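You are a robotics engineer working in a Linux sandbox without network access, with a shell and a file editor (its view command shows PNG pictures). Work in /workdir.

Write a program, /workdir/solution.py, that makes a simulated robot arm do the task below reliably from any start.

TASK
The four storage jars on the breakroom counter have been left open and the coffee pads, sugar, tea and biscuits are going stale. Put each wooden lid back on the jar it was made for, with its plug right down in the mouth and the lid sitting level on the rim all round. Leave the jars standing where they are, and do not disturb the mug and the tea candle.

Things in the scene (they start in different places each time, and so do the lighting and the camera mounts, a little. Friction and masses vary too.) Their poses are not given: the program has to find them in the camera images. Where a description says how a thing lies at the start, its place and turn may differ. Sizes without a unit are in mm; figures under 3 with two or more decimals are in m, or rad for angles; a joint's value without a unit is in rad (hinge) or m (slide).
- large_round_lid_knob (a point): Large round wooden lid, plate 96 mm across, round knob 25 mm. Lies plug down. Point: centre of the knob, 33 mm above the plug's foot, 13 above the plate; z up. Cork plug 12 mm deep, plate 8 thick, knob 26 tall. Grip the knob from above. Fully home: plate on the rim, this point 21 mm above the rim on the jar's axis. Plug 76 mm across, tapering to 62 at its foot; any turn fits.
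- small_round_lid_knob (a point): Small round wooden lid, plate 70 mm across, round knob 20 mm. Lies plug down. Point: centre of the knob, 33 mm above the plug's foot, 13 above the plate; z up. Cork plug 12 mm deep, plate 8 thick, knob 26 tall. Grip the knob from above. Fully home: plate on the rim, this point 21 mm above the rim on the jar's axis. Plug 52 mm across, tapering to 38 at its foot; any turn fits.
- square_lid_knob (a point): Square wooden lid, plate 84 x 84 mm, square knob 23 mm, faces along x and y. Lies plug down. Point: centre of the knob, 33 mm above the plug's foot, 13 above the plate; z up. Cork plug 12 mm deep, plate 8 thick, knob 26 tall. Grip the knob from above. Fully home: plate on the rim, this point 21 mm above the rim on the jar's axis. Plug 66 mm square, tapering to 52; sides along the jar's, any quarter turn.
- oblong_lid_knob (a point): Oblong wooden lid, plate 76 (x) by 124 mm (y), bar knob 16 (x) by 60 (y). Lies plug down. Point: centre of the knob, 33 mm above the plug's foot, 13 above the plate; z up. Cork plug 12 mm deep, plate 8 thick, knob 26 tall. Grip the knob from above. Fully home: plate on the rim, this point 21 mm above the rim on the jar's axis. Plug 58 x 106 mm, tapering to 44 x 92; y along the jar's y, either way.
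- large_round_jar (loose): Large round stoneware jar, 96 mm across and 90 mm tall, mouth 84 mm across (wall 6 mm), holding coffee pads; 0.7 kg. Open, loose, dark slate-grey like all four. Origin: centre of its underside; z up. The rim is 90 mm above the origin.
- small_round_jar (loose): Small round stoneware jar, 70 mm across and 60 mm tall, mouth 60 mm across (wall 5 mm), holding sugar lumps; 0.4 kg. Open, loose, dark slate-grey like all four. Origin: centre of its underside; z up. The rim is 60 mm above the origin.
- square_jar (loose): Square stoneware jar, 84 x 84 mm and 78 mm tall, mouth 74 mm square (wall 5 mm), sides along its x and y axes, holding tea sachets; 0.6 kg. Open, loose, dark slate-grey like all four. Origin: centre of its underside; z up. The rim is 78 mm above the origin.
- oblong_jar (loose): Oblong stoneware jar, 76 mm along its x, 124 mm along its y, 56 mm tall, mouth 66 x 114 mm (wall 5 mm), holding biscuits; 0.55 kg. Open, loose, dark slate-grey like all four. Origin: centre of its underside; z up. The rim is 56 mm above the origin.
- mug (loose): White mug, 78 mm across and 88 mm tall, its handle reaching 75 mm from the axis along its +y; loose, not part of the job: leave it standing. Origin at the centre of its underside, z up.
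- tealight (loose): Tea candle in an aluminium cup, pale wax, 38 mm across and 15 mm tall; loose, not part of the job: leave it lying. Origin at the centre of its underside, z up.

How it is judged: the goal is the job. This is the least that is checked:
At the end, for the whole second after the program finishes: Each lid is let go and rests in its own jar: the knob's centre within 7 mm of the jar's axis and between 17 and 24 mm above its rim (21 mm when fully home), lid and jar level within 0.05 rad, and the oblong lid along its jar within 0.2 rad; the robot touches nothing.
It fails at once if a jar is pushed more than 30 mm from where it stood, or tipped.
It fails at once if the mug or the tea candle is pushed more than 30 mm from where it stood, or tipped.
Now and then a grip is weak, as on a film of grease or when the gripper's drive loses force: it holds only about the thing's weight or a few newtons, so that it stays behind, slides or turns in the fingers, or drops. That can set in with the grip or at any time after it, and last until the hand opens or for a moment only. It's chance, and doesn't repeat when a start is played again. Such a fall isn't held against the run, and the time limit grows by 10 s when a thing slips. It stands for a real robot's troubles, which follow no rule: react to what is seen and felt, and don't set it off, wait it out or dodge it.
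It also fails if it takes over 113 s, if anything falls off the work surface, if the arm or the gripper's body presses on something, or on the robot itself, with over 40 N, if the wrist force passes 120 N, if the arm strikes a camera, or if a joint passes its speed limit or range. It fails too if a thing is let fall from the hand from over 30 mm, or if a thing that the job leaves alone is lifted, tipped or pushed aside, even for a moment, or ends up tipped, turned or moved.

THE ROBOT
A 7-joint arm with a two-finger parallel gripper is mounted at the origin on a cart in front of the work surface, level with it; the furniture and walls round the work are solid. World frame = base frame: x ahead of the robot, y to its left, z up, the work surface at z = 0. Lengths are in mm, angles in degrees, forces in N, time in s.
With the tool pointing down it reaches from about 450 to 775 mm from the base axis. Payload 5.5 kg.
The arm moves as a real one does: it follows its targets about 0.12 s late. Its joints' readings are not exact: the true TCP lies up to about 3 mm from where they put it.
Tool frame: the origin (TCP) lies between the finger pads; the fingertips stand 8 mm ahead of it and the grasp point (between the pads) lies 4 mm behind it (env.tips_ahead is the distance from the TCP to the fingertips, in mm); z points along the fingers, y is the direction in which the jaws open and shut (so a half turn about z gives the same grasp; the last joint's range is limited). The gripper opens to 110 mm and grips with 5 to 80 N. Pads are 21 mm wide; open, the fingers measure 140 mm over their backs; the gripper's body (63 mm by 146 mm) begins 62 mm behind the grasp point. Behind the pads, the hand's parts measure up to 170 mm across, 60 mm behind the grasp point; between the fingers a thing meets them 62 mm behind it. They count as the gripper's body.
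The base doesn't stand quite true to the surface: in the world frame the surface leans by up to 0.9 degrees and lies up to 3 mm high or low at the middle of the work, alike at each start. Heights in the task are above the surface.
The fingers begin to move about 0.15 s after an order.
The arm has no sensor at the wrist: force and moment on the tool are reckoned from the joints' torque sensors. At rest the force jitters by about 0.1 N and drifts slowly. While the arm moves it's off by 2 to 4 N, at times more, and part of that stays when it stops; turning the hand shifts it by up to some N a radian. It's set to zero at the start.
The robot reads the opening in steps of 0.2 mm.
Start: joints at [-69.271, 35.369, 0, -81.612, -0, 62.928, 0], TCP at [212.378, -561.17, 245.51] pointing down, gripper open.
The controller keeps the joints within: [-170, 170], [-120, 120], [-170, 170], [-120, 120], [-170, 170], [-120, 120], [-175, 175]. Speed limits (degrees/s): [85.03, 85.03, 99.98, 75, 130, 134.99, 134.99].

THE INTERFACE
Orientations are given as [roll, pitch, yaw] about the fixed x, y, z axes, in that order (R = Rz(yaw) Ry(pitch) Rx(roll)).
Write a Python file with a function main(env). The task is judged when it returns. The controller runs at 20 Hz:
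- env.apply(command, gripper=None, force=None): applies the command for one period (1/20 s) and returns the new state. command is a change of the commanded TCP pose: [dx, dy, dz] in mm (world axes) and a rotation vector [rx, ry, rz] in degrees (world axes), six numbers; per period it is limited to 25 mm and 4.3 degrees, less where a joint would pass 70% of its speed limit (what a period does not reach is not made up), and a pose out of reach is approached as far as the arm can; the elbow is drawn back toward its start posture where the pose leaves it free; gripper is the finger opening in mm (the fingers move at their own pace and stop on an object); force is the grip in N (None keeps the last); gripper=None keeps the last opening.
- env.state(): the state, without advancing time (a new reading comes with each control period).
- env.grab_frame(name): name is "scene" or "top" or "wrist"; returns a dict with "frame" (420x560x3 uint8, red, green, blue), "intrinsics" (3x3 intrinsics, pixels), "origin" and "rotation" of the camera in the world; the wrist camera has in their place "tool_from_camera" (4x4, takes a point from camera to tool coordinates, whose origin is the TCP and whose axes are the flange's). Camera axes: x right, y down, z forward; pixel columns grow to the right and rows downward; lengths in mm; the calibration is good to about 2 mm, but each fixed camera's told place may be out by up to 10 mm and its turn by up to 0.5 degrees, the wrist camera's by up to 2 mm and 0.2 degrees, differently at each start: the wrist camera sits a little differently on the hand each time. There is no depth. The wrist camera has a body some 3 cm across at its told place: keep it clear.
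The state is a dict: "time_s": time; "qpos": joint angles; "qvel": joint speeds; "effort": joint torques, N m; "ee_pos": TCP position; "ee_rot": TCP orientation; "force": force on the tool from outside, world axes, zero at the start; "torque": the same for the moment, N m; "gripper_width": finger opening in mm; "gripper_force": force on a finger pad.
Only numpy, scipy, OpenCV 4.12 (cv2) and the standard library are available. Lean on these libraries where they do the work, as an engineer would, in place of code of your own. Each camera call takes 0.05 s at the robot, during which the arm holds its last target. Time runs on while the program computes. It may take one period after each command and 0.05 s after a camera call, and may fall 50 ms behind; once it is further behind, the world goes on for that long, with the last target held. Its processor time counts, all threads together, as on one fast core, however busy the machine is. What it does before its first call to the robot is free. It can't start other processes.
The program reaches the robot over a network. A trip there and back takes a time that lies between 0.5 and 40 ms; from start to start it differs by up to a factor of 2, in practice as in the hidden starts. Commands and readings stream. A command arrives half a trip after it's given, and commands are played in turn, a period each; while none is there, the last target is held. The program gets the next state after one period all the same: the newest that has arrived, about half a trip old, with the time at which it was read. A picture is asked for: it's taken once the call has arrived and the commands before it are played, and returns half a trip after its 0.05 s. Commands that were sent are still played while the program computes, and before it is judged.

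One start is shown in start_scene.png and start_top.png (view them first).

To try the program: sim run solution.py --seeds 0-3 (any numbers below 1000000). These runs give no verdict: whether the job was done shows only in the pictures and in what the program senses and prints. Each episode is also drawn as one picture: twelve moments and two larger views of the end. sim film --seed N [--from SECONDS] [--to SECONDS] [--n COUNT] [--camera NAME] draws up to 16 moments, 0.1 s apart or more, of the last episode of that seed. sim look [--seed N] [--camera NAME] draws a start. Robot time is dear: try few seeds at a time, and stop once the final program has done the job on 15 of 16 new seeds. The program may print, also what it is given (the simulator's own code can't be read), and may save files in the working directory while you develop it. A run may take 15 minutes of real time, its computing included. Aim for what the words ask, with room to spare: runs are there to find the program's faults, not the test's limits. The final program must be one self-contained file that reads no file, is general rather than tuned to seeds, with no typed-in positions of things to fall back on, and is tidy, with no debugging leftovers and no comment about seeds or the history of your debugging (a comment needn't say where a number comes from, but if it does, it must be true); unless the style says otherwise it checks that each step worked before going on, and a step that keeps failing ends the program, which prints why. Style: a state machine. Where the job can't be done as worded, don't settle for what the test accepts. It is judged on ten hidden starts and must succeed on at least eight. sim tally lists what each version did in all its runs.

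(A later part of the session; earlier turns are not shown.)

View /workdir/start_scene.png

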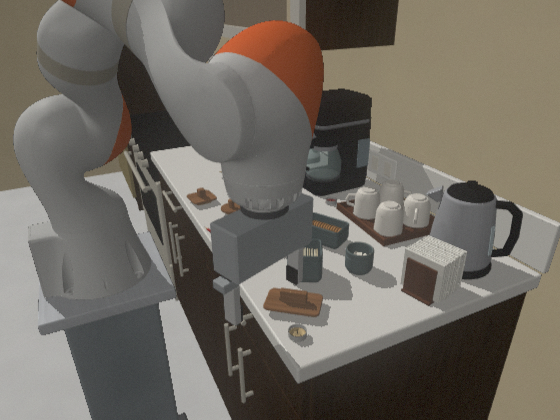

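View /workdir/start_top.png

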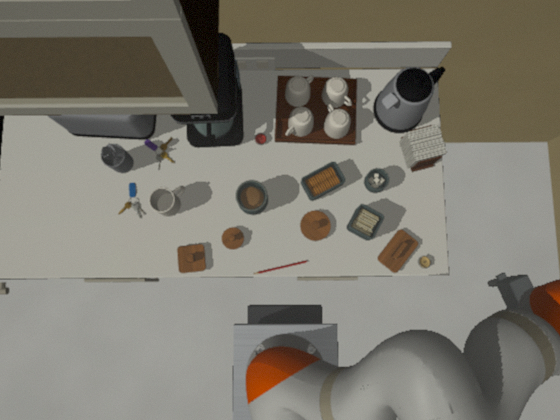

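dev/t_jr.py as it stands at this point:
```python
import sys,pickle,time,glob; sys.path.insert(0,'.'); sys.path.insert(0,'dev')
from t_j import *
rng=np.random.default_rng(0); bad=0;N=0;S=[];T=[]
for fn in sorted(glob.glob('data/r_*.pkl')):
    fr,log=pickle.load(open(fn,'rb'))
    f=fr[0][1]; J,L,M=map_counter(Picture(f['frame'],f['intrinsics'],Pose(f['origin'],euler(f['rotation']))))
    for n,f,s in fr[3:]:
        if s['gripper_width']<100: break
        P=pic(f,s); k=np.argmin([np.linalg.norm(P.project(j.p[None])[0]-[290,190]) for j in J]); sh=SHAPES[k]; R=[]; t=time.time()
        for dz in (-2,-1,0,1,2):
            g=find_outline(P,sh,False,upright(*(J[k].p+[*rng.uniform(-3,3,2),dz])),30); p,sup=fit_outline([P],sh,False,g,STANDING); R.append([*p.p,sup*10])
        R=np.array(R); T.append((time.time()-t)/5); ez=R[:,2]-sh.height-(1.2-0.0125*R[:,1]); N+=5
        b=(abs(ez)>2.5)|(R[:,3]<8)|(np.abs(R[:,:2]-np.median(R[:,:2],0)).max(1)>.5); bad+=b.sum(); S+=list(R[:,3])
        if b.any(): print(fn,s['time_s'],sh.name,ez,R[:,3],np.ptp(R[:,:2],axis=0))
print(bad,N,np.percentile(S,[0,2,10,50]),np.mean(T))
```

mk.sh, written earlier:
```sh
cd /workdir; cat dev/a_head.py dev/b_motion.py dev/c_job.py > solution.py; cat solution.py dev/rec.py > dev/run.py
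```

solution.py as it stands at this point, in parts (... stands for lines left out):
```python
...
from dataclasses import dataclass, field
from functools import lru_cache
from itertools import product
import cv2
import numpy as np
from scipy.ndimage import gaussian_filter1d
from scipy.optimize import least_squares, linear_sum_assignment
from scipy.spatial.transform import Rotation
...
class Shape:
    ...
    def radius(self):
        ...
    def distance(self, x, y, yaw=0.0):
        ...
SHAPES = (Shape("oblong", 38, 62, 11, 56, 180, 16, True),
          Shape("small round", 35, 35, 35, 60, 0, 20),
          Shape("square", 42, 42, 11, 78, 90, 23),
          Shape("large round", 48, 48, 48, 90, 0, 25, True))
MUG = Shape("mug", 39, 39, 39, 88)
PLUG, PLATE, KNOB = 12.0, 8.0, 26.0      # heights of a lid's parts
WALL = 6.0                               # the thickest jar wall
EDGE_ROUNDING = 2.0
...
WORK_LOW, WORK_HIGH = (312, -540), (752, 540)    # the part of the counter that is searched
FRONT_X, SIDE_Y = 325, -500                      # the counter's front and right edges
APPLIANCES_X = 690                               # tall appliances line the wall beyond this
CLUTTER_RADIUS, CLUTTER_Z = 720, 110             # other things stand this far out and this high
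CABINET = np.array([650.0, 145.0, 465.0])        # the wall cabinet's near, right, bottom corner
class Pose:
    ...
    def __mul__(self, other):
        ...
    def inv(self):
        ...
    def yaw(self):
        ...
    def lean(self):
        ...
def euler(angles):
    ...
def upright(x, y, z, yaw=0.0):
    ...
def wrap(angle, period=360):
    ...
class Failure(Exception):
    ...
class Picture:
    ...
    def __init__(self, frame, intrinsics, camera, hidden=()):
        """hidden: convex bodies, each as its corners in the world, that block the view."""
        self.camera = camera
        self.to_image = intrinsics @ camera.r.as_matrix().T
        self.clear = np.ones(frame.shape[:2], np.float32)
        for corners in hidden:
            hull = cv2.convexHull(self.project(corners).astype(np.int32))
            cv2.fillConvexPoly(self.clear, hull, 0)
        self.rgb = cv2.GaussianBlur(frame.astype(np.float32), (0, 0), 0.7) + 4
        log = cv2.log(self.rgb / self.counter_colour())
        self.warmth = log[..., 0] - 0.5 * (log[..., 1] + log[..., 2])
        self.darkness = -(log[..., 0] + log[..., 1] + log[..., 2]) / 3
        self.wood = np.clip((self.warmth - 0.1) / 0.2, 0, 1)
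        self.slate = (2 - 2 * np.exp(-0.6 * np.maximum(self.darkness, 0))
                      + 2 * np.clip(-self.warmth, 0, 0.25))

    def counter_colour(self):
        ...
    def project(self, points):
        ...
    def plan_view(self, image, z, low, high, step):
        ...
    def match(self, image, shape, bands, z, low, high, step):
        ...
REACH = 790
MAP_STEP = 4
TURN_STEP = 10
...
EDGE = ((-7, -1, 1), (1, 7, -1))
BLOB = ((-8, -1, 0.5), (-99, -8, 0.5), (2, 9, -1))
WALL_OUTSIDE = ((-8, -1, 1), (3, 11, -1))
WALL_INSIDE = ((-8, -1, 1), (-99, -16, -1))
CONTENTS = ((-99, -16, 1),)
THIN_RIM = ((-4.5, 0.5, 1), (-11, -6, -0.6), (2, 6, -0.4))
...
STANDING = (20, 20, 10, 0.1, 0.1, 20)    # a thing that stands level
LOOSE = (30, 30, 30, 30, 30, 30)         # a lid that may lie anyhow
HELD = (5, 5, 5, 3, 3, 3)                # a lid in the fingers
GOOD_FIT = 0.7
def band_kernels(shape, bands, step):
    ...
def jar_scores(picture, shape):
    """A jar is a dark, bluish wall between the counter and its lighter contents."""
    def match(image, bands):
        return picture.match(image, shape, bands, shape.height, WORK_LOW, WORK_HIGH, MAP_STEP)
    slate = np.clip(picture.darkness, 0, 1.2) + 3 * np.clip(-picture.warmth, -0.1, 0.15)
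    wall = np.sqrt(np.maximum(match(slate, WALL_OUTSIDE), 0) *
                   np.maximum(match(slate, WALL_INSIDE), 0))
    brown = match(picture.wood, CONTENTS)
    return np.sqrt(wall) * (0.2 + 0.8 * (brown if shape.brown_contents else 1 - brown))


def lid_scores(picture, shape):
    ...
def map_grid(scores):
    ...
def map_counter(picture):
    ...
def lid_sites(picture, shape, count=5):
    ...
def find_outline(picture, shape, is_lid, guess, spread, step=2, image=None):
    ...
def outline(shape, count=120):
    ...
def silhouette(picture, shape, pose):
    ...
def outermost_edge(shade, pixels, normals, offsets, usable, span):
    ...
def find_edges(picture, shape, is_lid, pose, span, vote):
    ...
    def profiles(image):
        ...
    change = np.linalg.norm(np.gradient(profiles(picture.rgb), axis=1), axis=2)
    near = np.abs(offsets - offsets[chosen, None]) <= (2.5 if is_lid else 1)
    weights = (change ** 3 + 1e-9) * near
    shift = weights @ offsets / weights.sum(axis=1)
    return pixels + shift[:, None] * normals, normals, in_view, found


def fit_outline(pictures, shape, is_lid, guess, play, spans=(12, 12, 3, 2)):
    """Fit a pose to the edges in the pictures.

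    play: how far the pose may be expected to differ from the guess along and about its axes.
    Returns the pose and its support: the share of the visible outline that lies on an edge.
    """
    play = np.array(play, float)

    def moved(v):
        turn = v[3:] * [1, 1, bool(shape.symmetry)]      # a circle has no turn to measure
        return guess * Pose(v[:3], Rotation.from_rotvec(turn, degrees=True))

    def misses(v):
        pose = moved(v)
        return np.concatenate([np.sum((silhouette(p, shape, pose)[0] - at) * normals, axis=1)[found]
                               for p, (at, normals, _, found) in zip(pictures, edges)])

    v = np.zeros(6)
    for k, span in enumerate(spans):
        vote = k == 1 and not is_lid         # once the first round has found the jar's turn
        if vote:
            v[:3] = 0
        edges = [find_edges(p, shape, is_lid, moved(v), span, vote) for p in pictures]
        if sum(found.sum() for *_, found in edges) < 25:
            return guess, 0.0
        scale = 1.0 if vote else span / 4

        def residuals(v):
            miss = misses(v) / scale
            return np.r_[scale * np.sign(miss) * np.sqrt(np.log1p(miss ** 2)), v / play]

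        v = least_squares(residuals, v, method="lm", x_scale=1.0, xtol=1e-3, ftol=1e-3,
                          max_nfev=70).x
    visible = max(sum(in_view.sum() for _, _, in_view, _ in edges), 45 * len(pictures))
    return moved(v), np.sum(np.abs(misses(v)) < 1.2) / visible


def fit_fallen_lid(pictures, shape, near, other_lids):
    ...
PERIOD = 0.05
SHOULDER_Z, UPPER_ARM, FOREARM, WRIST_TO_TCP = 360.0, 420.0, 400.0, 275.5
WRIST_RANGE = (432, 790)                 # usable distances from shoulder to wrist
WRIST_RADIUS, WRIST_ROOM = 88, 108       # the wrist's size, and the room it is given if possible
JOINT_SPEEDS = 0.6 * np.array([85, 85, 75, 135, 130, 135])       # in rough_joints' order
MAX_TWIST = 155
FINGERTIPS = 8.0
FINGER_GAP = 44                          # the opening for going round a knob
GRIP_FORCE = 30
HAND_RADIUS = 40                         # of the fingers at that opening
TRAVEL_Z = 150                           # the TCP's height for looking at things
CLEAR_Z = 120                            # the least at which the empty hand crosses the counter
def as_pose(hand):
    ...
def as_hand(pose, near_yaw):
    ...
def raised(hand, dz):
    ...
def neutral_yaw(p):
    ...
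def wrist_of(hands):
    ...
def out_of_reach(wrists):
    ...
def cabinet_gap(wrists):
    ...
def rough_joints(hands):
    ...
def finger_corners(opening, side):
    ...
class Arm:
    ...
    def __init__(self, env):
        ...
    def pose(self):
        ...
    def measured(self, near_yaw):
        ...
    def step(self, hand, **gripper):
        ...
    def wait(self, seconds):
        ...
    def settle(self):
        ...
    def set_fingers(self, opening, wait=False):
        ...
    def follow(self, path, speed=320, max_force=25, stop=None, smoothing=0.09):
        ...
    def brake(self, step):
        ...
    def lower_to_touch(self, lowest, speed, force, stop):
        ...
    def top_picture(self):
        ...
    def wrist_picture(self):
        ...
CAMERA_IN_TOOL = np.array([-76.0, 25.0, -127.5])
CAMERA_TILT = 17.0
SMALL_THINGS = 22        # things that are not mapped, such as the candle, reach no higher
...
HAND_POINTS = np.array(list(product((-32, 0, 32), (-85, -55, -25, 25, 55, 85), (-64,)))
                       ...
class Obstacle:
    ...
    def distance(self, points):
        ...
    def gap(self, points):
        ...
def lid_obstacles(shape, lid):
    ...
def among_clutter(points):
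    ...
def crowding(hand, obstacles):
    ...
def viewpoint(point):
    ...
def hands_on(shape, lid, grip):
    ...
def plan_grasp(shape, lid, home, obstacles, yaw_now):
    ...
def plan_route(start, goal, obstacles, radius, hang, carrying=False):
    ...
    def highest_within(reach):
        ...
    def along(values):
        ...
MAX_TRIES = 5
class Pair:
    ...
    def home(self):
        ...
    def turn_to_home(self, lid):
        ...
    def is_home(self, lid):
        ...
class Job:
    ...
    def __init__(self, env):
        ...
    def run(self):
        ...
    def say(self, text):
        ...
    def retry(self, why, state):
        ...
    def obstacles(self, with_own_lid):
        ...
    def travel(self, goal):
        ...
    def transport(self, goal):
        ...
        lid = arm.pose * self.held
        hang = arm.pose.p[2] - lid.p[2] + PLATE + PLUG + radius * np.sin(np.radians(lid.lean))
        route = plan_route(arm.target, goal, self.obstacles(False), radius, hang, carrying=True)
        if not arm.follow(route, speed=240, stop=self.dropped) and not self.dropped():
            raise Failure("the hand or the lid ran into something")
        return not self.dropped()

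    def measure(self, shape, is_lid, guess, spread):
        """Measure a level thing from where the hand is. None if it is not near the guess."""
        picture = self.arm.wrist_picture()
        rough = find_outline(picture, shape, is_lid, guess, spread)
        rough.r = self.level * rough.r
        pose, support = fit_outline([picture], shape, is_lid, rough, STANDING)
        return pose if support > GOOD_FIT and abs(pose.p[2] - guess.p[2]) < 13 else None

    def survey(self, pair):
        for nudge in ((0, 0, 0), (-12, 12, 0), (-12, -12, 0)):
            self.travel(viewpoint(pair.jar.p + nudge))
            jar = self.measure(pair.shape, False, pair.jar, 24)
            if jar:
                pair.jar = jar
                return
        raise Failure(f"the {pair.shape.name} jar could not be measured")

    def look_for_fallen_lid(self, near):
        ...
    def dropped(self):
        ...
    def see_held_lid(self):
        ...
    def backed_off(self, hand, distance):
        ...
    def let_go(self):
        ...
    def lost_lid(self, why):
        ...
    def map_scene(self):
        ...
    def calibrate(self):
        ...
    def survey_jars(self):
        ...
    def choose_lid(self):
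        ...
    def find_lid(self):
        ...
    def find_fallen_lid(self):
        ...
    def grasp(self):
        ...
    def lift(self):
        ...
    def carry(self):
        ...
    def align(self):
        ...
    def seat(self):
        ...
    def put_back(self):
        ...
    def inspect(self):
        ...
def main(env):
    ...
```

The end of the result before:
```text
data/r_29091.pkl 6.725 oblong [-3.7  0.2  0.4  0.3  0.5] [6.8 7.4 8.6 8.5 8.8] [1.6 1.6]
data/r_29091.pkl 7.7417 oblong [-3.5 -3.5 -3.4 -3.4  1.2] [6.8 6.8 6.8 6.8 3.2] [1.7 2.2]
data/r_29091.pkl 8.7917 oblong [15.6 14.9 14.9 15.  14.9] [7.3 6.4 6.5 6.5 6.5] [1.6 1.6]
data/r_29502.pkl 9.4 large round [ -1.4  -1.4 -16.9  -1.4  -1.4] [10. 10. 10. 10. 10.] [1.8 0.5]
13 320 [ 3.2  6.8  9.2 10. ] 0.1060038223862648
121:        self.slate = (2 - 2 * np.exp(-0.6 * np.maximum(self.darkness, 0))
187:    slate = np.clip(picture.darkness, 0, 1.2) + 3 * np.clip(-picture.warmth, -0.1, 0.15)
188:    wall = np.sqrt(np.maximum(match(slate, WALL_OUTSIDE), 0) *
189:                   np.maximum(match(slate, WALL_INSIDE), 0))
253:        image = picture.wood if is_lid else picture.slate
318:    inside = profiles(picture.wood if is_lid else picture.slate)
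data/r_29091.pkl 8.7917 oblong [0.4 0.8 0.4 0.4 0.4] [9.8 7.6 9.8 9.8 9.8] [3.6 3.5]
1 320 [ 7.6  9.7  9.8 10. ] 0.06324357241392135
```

```bash
cd /workdir; python3 - <<'E'
def rep(s,a,b):
    assert a in s,a
    return s.replace(a,b)
s=open('dev/a_head.py').read()
s=rep(s,"spans=(12, 12, 3, 2)","spans=(12, 9, 3, 2)")
s=rep(s,"            v[:3] = 0\n","            v[:3], span = 0, 2 * span\n")
s=rep(s,"    slate = np.clip(picture.darkness, 0, 1.2) + 3 * np.clip(-picture.warmth, -0.1, 0.15)\n    wall = np.sqrt(np.maximum(match(slate, WALL_OUTSIDE), 0) *\n                   np.maximum(match(slate, WALL_INSIDE), 0))","    shade = np.clip(picture.darkness, 0, 1.2) + 3 * np.clip(-picture.warmth, -0.1, 0.15)\n    wall = np.sqrt(np.maximum(match(shade, WALL_OUTSIDE), 0) *\n                   np.maximum(match(shade, WALL_INSIDE), 0))")
s=rep(s,"        self.wood = np.clip","        # How much each pixel looks like a lid, and like a jar.\n        self.wood = np.clip")
open('dev/a_head.py','w').write(s)
s=open('dev/c_job.py').read()
s=rep(s,"def measure(self, shape, is_lid, guess, spread):","def measure(self, shape, is_lid, guess, spread, good=GOOD_FIT):")
s=rep(s,"return pose if support > GOOD_FIT and","return pose if support > good and")
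s=rep(s,"""        for nudge in ((0, 0, 0), (-12, 12, 0), (-12, -12, 0)):
            self.travel(viewpoint(pair.jar.p + nudge))
            jar = self.measure(pair.shape, False, pair.jar, 24)
""",'''        """Measure a jar, from other places too if the fit is less than very good."""
        for dx, dy, good in ((0, 0, 0.88), (0, 14, 0.85), (0, -14, 0.8), (8, 0, GOOD_FIT)):
            self.travel(viewpoint(pair.jar.p + [dx, dy, 0]))
            jar = self.measure(pair.shape, False, pair.jar, 28, good)
''')
open('dev/c_job.py','w').write(s)
E
sh dev/mk.sh; python3 dev/t_jr.py
(cat solution.py; echo "
Job.choose_lid=lambda s:None"; cat dev/rec.py) > dev/runs.py; sim run dev/runs.py --seeds 2002,3000-3018 | grep -E "rec |Stop|Error"; python3 dev/t_jr.py
```

```text
data/r_29091.pkl 8.7917 oblong [0.4 0.8 0.4 0.4 0.4] [9.8 7.6 9.8 9.8 9.8] [3.6 3.5]
1 320 [ 7.6  9.7  9.8 10. ] 0.1362402208149433
    rec 29091 Lsm0.98 Lsm0.93 Jla1.00 Job0.97 Jsm1.00 Jsq1.00
    rec 30168 Lsq1.00 Lsq0.99 Job0.99 Jla1.00 Jsq0.98 Jsm1.00
    rec 28292 Lla1.00 Lla1.00 Job1.00 Jla1.00 Jsm1.00 Jsq0.99
    rec 30455 Lla1.00 Lla1.00 Jla1.00 Jsm1.00 Job1.00 Jsq1.00
    rec 29050 Lsq1.00 Lsq1.00 Job0.99 Jsq0.98 Jla1.00 Jsm0.99
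    rec 31466 Lsq1.00 Lsq1.00 Jsq1.00 Jsm1.00 Job0.99 Jla1.00
    rec 31276 Lsm1.00 Lsm0.99 Job1.00 Jla1.00 Jsm0.96 Jsq0.90
    rec 30895 Lla0.98 Lla0.97 Job1.00 Jsq0.97 Jla1.00 Jsm1.00
    rec 30289 Lsq1.00 Lsq1.00 Jla1.00 Jsq1.00 Job1.00 Jsm1.00
    rec 28910 Lla1.00 Lla1.00 Jla1.00 Jsm0.94 Job1.00 Jsq0.99
    rec 30085 Lob0.98 Lob1.00 Jsq0.99 Jsm1.00 Job0.99 Jla1.00
    rec 28517 Lla1.00 Lla0.95 Jsm1.00 Jla1.00 Job0.99 Jsq0.98
    rec 27948 Lsq1.00 Lsq0.97 Jla1.00 Jsm0.98 Jsq1.00 Job1.00
    rec 30877 Lob1.00 Lob1.00 Jsm1.00 Jsq1.00 Job0.99 Jla1.00
    rec 29630 Lsm1.00 Lsm1.00 Jsm1.00 Jsq1.00 Job1.00 Jla1.00
    rec 30547 Lob1.00 Lob0.98 Jla0.99 Job1.00 Jsq0.99 Jsm1.00
    rec 27874 Lla0.97 Lla0.98 Jsm0.99 Jla0.97 Jsq0.97 Job0.98
    rec 30302 Lsq1.00 Lsq0.99 Job1.00 Jla1.00 Jsq0.98 Jsm1.00
    rec 28499 Lob1.00 Lob0.97 Jsq1.00 Jla1.00 Job0.83 Job0.78 Job0.89 Jsm0.93
    rec 29777 Lob1.00 Lob1.00 Jla1.00 Jsq1.00 Jsm1.00 Job1.00
data/r_28499.pkl 10.2667 oblong [-0.6 -0.5 -0.5 -0.5 -0.5] [7.6 7.8 7.7 7.8 7.6] [0. 0.]
data/r_29777.pkl 10.2083 small round [-2.7 -2.7 -2.7 -2.7 -2.7] [10. 10. 10. 10. 10.] [0. 0.]
10 710 [ 7.6  8.9  9.8 10. ] 0.9051376164799007
```

```bash
cd /workdir; awk 'length>100' solution.py; sim run solution.py --seeds 4000-4007 | grep -v drawn
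```

```text
seed 4000: ran (66.06 s, 3.2 s of it while the program computed)
  peaks (forces smoothed over 0.04 s; joint_speed as a share of its limit): {'wrist_N': 17.42, 'joint_speed': 0.59}
  printed:
    [ 12.5 s] jars measured; the counter leans by 0.7 degrees
    [ 27.5 s] oblong lid: on its jar, [ 1.  -0.2 -0. ] mm from dead centre
    [ 39.5 s] small round lid: on its jar, [ 1.6 -0.5 -0.3] mm from dead centre
    [ 52.8 s] square lid: on its jar, [ 0.9 -0.3  0.2] mm from dead centre
    [ 64.8 s] large round lid: on its jar, [ 0.9  0.6 -0.3] mm from dead centre
    [ 64.8 s] all four jars are closed
seed 4001: ran (68.89 s, 3.65 s of it while the program computed)
  peaks (forces smoothed over 0.04 s; joint_speed as a share of its limit): {'wrist_N': 19.05, 'joint_speed': 0.6}
  printed:
    [ 13.7 s] jars measured; the counter leans by 0.8 degrees
    [ 28.2 s] oblong lid: on its jar, [ 0.5 -0.9  0.3] mm from dead centre
    [ 41.5 s] small round lid: on its jar, [1.  1.  0.7] mm from dead centre
    [ 55.1 s] square lid: on its jar, [ 1.1 -0.4  0.1] mm from dead centre
    [ 67.6 s] large round lid: on its jar, [ 1.4  0.1 -0.4] mm from dead centre
    [ 67.6 s] all four jars are closed
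seed 4002: ran (70.13 s, 4.08 s of it while the program computed)
  peaks (forces smoothed over 0.04 s; joint_speed as a share of its limit): {'wrist_N': 12.37, 'joint_speed': 0.59}
  printed:
    [ 13.3 s] jars measured; the counter leans by 0.7 degrees
    [ 29.6 s] oblong lid: on its jar, [0.6 0.2 0.3] mm from dead centre
    [ 42.7 s] small round lid: on its jar, [ 1.3 -0.2  0.8] mm from dead centre
    [ 54.9 s] square lid: on its jar, [ 1.  -0.1  0.3] mm from dead centre
    [ 68.8 s] large round lid: on its jar, [ 0.8  0.1 -0.4] mm from dead centre
    [ 68.8 s] all four jars are closed
seed 4003: ran (65.98 s, 1.88 s of it while the program computed)
  peaks (forces smoothed over 0.04 s; joint_speed as a share of its limit): {'wrist_N': 15.95, 'joint_speed': 0.59}
  printed:
    [ 10.9 s] jars measured; the counter leans by 0.7 degrees
    [ 25.4 s] oblong lid: on its jar, [ 0.6  0.  -0. ] mm from dead centre
    [ 38.4 s] small round lid: on its jar, [1.3 0.4 0.8] mm from dead centre
    [ 51.4 s] square lid: on its jar, [ 0.9 -0.7  0.1] mm from dead centre
    [ 64.7 s] large round lid: on its jar, [ 1.2  0.5 -0.4] mm from dead centre
    [ 64.7 s] all four jars are closed
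seed 4004: ran (65.18 s, 1.41 s of it while the program computed)
  peaks (forces smoothed over 0.04 s; joint_speed as a share of its limit): {'wrist_N': 16.33, 'joint_speed': 0.59}
  printed:
    [ 11.3 s] jars measured; the counter leans by 0.6 degrees
    [ 25.7 s] oblong lid: on its jar, [ 0.8 -0.8  0.6] mm from dead centre
    [ 38.0 s] small round lid: on its jar, [ 1.2 -0.1  1.1] mm from dead centre
    [ 50.8 s] square lid: on its jar, [0.9 0.2 0.4] mm from dead centre
    [ 63.9 s] large round lid: on its jar, [ 1.   0.  -0.4] mm from dead centre
    [ 63.9 s] all four jars are closed
seed 4005: ran (63.84 s, 1.57 s of it while the program computed)
  peaks (forces smoothed over 0.04 s; joint_speed as a share of its limit): {'wrist_N': 26.4, 'joint_speed': 0.59}
  printed:
    [ 11.3 s] jars measured; the counter leans by 0.7 degrees
    [ 23.2 s] oblong lid: on its jar, [ 0.4 -0.2  0.1] mm from dead centre
    [ 34.8 s] small round lid: on its jar, [ 1.1 -1.   0.1] mm from dead centre
    [ 49.5 s] square lid: on its jar, [ 0.6 -0.8  0.1] mm from dead centre
    [ 62.5 s] large round lid: on its jar, [ 0.8  0.5 -0.3] mm from dead centre
    [ 62.5 s] all four jars are closed
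seed 4006: ran (65.52 s, 1.29 s of it while the program computed)
  peaks (forces smoothed over 0.04 s; joint_speed as a share of its limit): {'wrist_N': 19.64, 'joint_speed': 0.6}
  printed:
    [ 10.6 s] jars measured; the counter leans by 0.8 degrees
    [ 23.7 s] oblong lid: on its jar, [ 1.1 -0.   0.2] mm from dead centre
    [ 36.9 s] small round lid: on its jar, [1.  0.7 0.5] mm from dead centre
    [ 51.3 s] square lid: on its jar, [ 1.2 -0.5  0.4] mm from dead centre
    [ 64.2 s] large round lid: on its jar, [ 1.3  0.1 -0.4] mm from dead centre
    [ 64.2 s] all four jars are closed
seed 4007: ran (68.43 s, 4.32 s of it while the program computed)
  peaks (forces smoothed over 0.04 s; joint_speed as a share of its limit): {'wrist_N': 17.15, 'joint_speed': 0.6}
  printed:
    [ 14.1 s] jars measured; the counter leans by 0.6 degrees
    [ 26.2 s] oblong lid: on its jar, [0.8 0.5 0.3] mm from dead centre
    [ 39.6 s] small round lid: on its jar, [ 1.2 -0.6  1.3] mm from dead centre
    [ 54.6 s] square lid: on its jar, [1.5 0.2 0.4] mm from dead centre
    [ 67.1 s] large round lid: on its jar, [ 1.3 -0.4 -0.4] mm from dead centre
    [ 67.1 s] all four jars are closed
8 run
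```

```bash
cd /workdir; sim run solution.py --seeds 4008-4015 | grep -v drawn; python3 - <<'E'
import cv2,glob,numpy as np
ims=[cv2.imread(sorted(glob.glob(f'pics/film_*_{s}.png'))[-1])[675:,600:][100:330,90:510] for s in range(4000,4016)]
cv2.imwrite('data/m.png',np.vstack([np.hstack(ims[i:i+4]) for i in range(0,16,4)]))
E
sim tally solution.py
```

View /workdir/data/m.png

```text
seed 4008: ran (68.1 s, 3.21 s of it while the program computed)
  peaks (forces smoothed over 0.04 s; joint_speed as a share of its limit): {'wrist_N': 14.17, 'joint_speed': 0.6}
  printed:
    [ 12.4 s] jars measured; the counter leans by 0.8 degrees
    [ 26.9 s] oblong lid: on its jar, [ 1.1 -0.6  0. ] mm from dead centre
    [ 42.4 s] small round lid: on its jar, [ 1.8  0.2 -0.3] mm from dead centre
    [ 54.4 s] square lid: on its jar, [ 0.7 -0.4  0.4] mm from dead centre
    [ 66.8 s] large round lid: on its jar, [ 1.6 -0.6 -0.5] mm from dead centre
    [ 66.8 s] all four jars are closed
seed 4009: ran (66.7 s, 2.54 s of it while the program computed)
  peaks (forces smoothed over 0.04 s; joint_speed as a share of its limit): {'wrist_N': 19.52, 'joint_speed': 0.6}
  printed:
    [ 11.7 s] jars measured; the counter leans by 0.8 degrees
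    [ 25.5 s] oblong lid: on its jar, [ 0.7 -0.5  0.1] mm from dead centre
    [ 37.9 s] small round lid: on its jar, [1.3 0.8 1.8] mm from dead centre
    [ 52.1 s] square lid: on its jar, [ 1.1 -0.5  0.3] mm from dead centre
    [ 65.4 s] large round lid: on its jar, [ 1.3 -0.5 -0.5] mm from dead centre
    [ 65.4 s] all four jars are closed
seed 4010: ran (68.35 s, 2.59 s of it while the program computed)
  peaks (forces smoothed over 0.04 s; joint_speed as a share of its limit): {'wrist_N': 19.81, 'joint_speed': 0.6}
  printed:
    [ 12.0 s] jars measured; the counter leans by 0.8 degrees
    [ 28.5 s] oblong lid: on its jar, [ 0.7  0.  -0. ] mm from dead centre
    [ 40.4 s] small round lid: on its jar, [1.1 0.1 0.1] mm from dead centre
    [ 53.5 s] square lid: on its jar, [ 1.  -0.6  0. ] mm from dead centre
    [ 67.0 s] large round lid: on its jar, [ 0.7 -0.2 -0.5] mm from dead centre
    [ 67.0 s] all four jars are closed
seed 4011: ran (66.22 s, 2.53 s of it while the program computed)
  peaks (forces smoothed over 0.04 s; joint_speed as a share of its limit): {'wrist_N': 23.4, 'joint_speed': 0.59}
  printed:
    [ 12.3 s] jars measured; the counter leans by 0.8 degrees
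    [ 26.6 s] oblong lid: on its jar, [ 0.9 -0.6  0.2] mm from dead centre
    [ 39.5 s] small round lid: on its jar, [ 0.8  0.4 -0.2] mm from dead centre
    [ 52.5 s] square lid: on its jar, [ 0.7 -0.4  0.2] mm from dead centre
    [ 64.9 s] large round lid: on its jar, [ 0.7  0.3 -0.4] mm from dead centre
    [ 64.9 s] all four jars are closed
seed 4012: ran (71.25 s, 1.42 s of it while the program computed)
  peaks (forces smoothed over 0.04 s; joint_speed as a share of its limit): {'wrist_N': 18.88, 'joint_speed': 0.6}
  printed:
    [ 11.2 s] jars measured; the counter leans by 0.8 degrees
    [ 18.7 s] oblong lid: slipped as it was lifted
    [ 31.6 s] oblong lid: on its jar, [ 1.  -1.1  0.1] mm from dead centre
    [ 44.2 s] small round lid: on its jar, [2.4 0.3 0.9] mm from dead centre
    [ 56.7 s] square lid: on its jar, [ 1.4 -0.4  0.1] mm from dead centre
    [ 70.0 s] large round lid: on its jar, [ 0.9  0.8 -0.3] mm from dead centre
    [ 70.0 s] all four jars are closed
seed 4013: ran (66.54 s, 2.13 s of it while the program computed)
  peaks (forces smoothed over 0.04 s; joint_speed as a share of its limit): {'wrist_N': 15.98, 'joint_speed': 0.59}
  printed:
    [ 11.7 s] jars measured; the counter leans by 0.7 degrees
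    [ 25.3 s] oblong lid: on its jar, [0.7 0.8 0.2] mm from dead centre
    [ 38.0 s] small round lid: on its jar, [ 1.5 -0.1  0.4] mm from dead centre
    [ 52.6 s] square lid: on its jar, [ 0.8 -0.6  0.1] mm from dead centre
    [ 65.2 s] large round lid: on its jar, [ 1.   0.3 -0.4] mm from dead centre
    [ 65.2 s] all four jars are closed
seed 4014: ran (68.22 s, 2.3 s of it while the program computed)
  peaks (forces smoothed over 0.04 s; joint_speed as a share of its limit): {'wrist_N': 18.08, 'joint_speed': 0.6}
  printed:
    [ 11.3 s] jars measured; the counter leans by 0.9 degrees
    [ 25.1 s] oblong lid: on its jar, [ 0.8 -0.8  0.2] mm from dead centre
    [ 39.8 s] small round lid: on its jar, [ 1.6 -0.2  0.5] mm from dead centre
    [ 54.9 s] square lid: on its jar, [ 1.1 -0.7  0.1] mm from dead centre
    [ 66.9 s] large round lid: on its jar, [ 1.2  0.2 -0.3] mm from dead centre
    [ 66.9 s] all four jars are closed
seed 4015: ran (66.98 s, 2.51 s of it while the program computed)
  peaks (forces smoothed over 0.04 s; joint_speed as a share of its limit): {'wrist_N': 26.64, 'joint_speed': 0.59}
  printed:
    [ 12.1 s] jars measured; the counter leans by 0.8 degrees
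    [ 28.0 s] oblong lid: on its jar, [ 0.2 -1.1  0.3] mm from dead centre
    [ 39.9 s] small round lid: on its jar, [ 0.9  0.1 -0.3] mm from dead centre
    [ 52.4 s] square lid: on its jar, [ 1.  -0.4  0.1] mm from dead centre
    [ 65.7 s] large round lid: on its jar, [ 0.8 -0.2 -0.4] mm from dead centre
    [ 65.7 s] all four jars are closed
8 run
versions 1-2: 2 runs
version 3, dev/run.py: 1 runs, on seeds 1; peak wrist force 19 N, highest fall 0 mm, largest shift of a thing to be left alone 0 mm
version 4, dev/run.py: 3 runs, on seeds 7,17,20; peak wrist force 55 N, highest fall 0 mm, largest shift of a thing to be left alone 0 mm
version 5, dev/run.py: 4 runs, on seeds 7,11,13,25; peak wrist force 23 N, highest fall 0 mm, largest shift of a thing to be left alone 0 mm
version 6, dev/runinj.py: 2 runs, on seeds 2-3; peak wrist force 55 N, highest fall 28 mm, largest shift of a thing to be left alone 1 mm
version 7, dev/runinj.py: 4 runs, on seeds 2,5,9,12; peak wrist force 24 N, highest fall 48 mm, largest shift of a thing to be left alone 3 mm
version 8, dev/runinj.py: 1 runs, on seeds 12; peak wrist force 27 N, highest fall 32 mm, largest shift of a thing to be left alone 1 mm
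version 9, solution.py: 8 runs, on seeds 1000-1007; peak wrist force 25 N, highest fall 0 mm, largest shift of a thing to be left alone 5 mm
version 10, dev/run.py: 1 runs, on seeds 1003; peak wrist force 16 N, highest fall 0 mm, largest shift of a thing to be left alone 5 mm
version 11, solution.py: 9 runs, on seeds 1003,2000-2007; peak wrist force 20 N, highest fall 0 mm, largest shift of a thing to be left alone 0 mm
version 12, dev/run.py: 2 runs, on seeds 2002,2007; peak wrist force 17 N, highest fall 0 mm, largest shift of a thing to be left alone 0 mm
version 13, dev/runs.py: 20 runs, on seeds 2002,3000-3018; peak wrist force 4 N, highest fall 0 mm, largest shift of a thing to be left alone 0 mm
version 14, solution.py as it stands: 16 runs, on seeds 4000-4015; peak wrist force 27 N, highest fall 0 mm, largest shift of a thing to be left alone 0 mm
```

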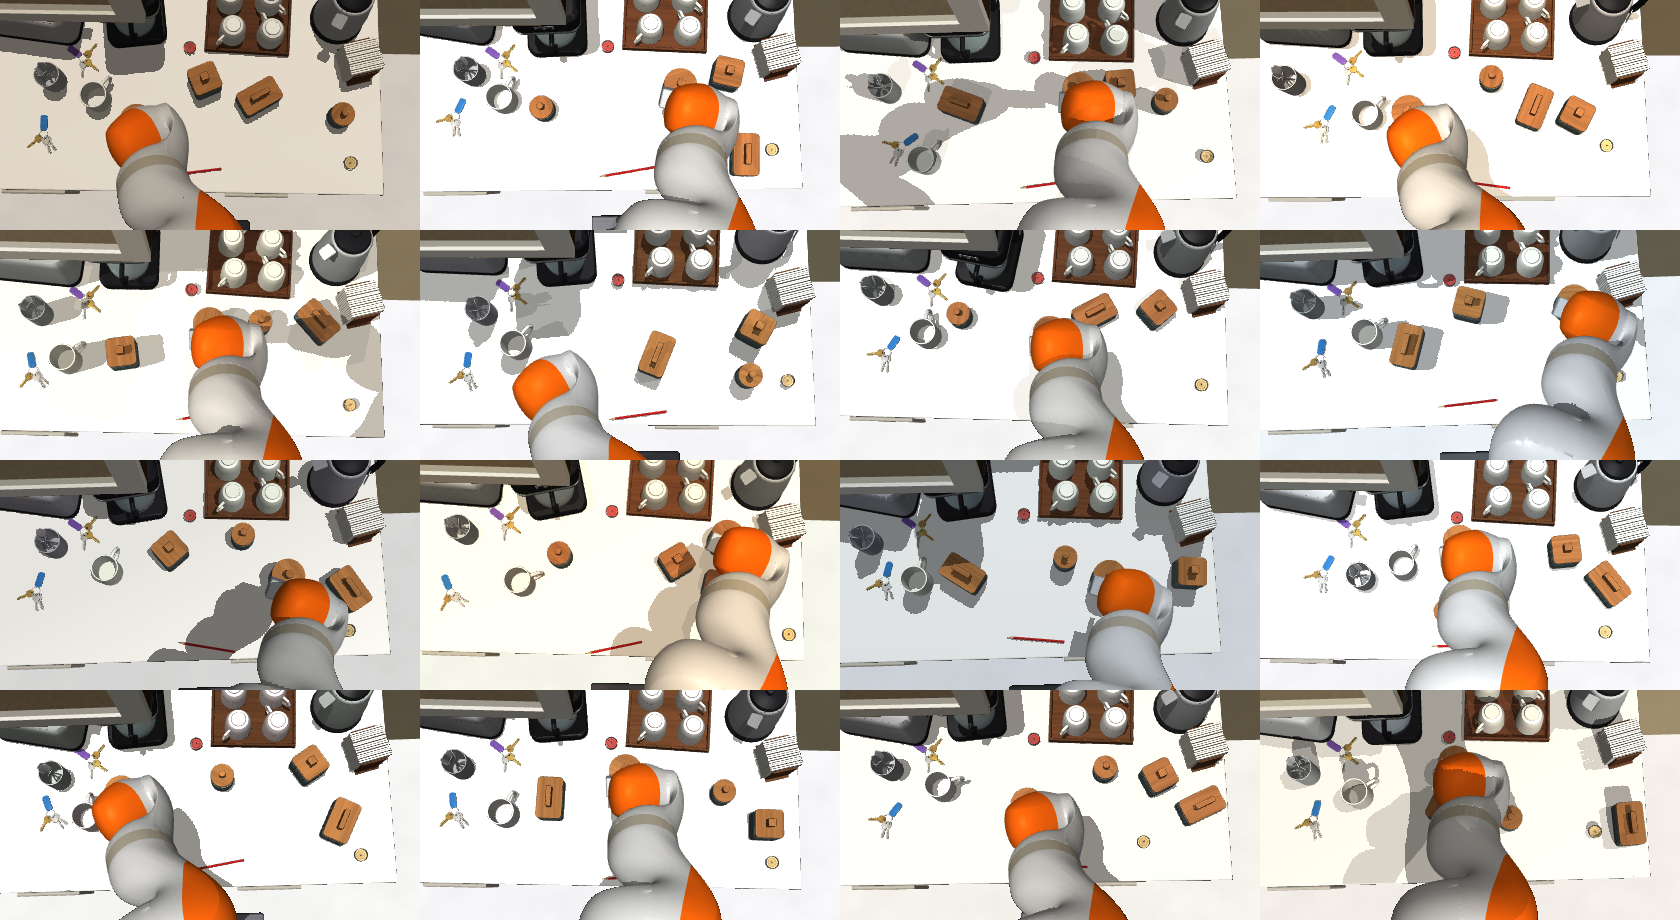

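```bash
cd /workdir; grep -nE "print|DBG|seed|open\(|pickle|^import|^from" solution.py; wc -l solution.py; for n in $(grep -oE "^(def|class) \w+|^[A-Z_]+ =" solution.py | sed -E 's/(def|class) //; s/ =//'); do [ $(grep -cw $n solution.py) -lt 2 ] && echo unused $n; done
```

```text
7:from dataclasses import dataclass, field
8:from functools import lru_cache
9:from itertools import product
11:import cv2
12:import numpy as np
13:from scipy.ndimage import gaussian_filter1d
14:from scipy.optimize import least_squares, linear_sum_assignment
15:from scipy.spatial.transform import Rotation
785:        print(f"[{self.arm.state['time_s']:5.1f} s] {name}{text}")
1062:        print(f"Stopped: {failure}")
1062 solution.py
unused main
```

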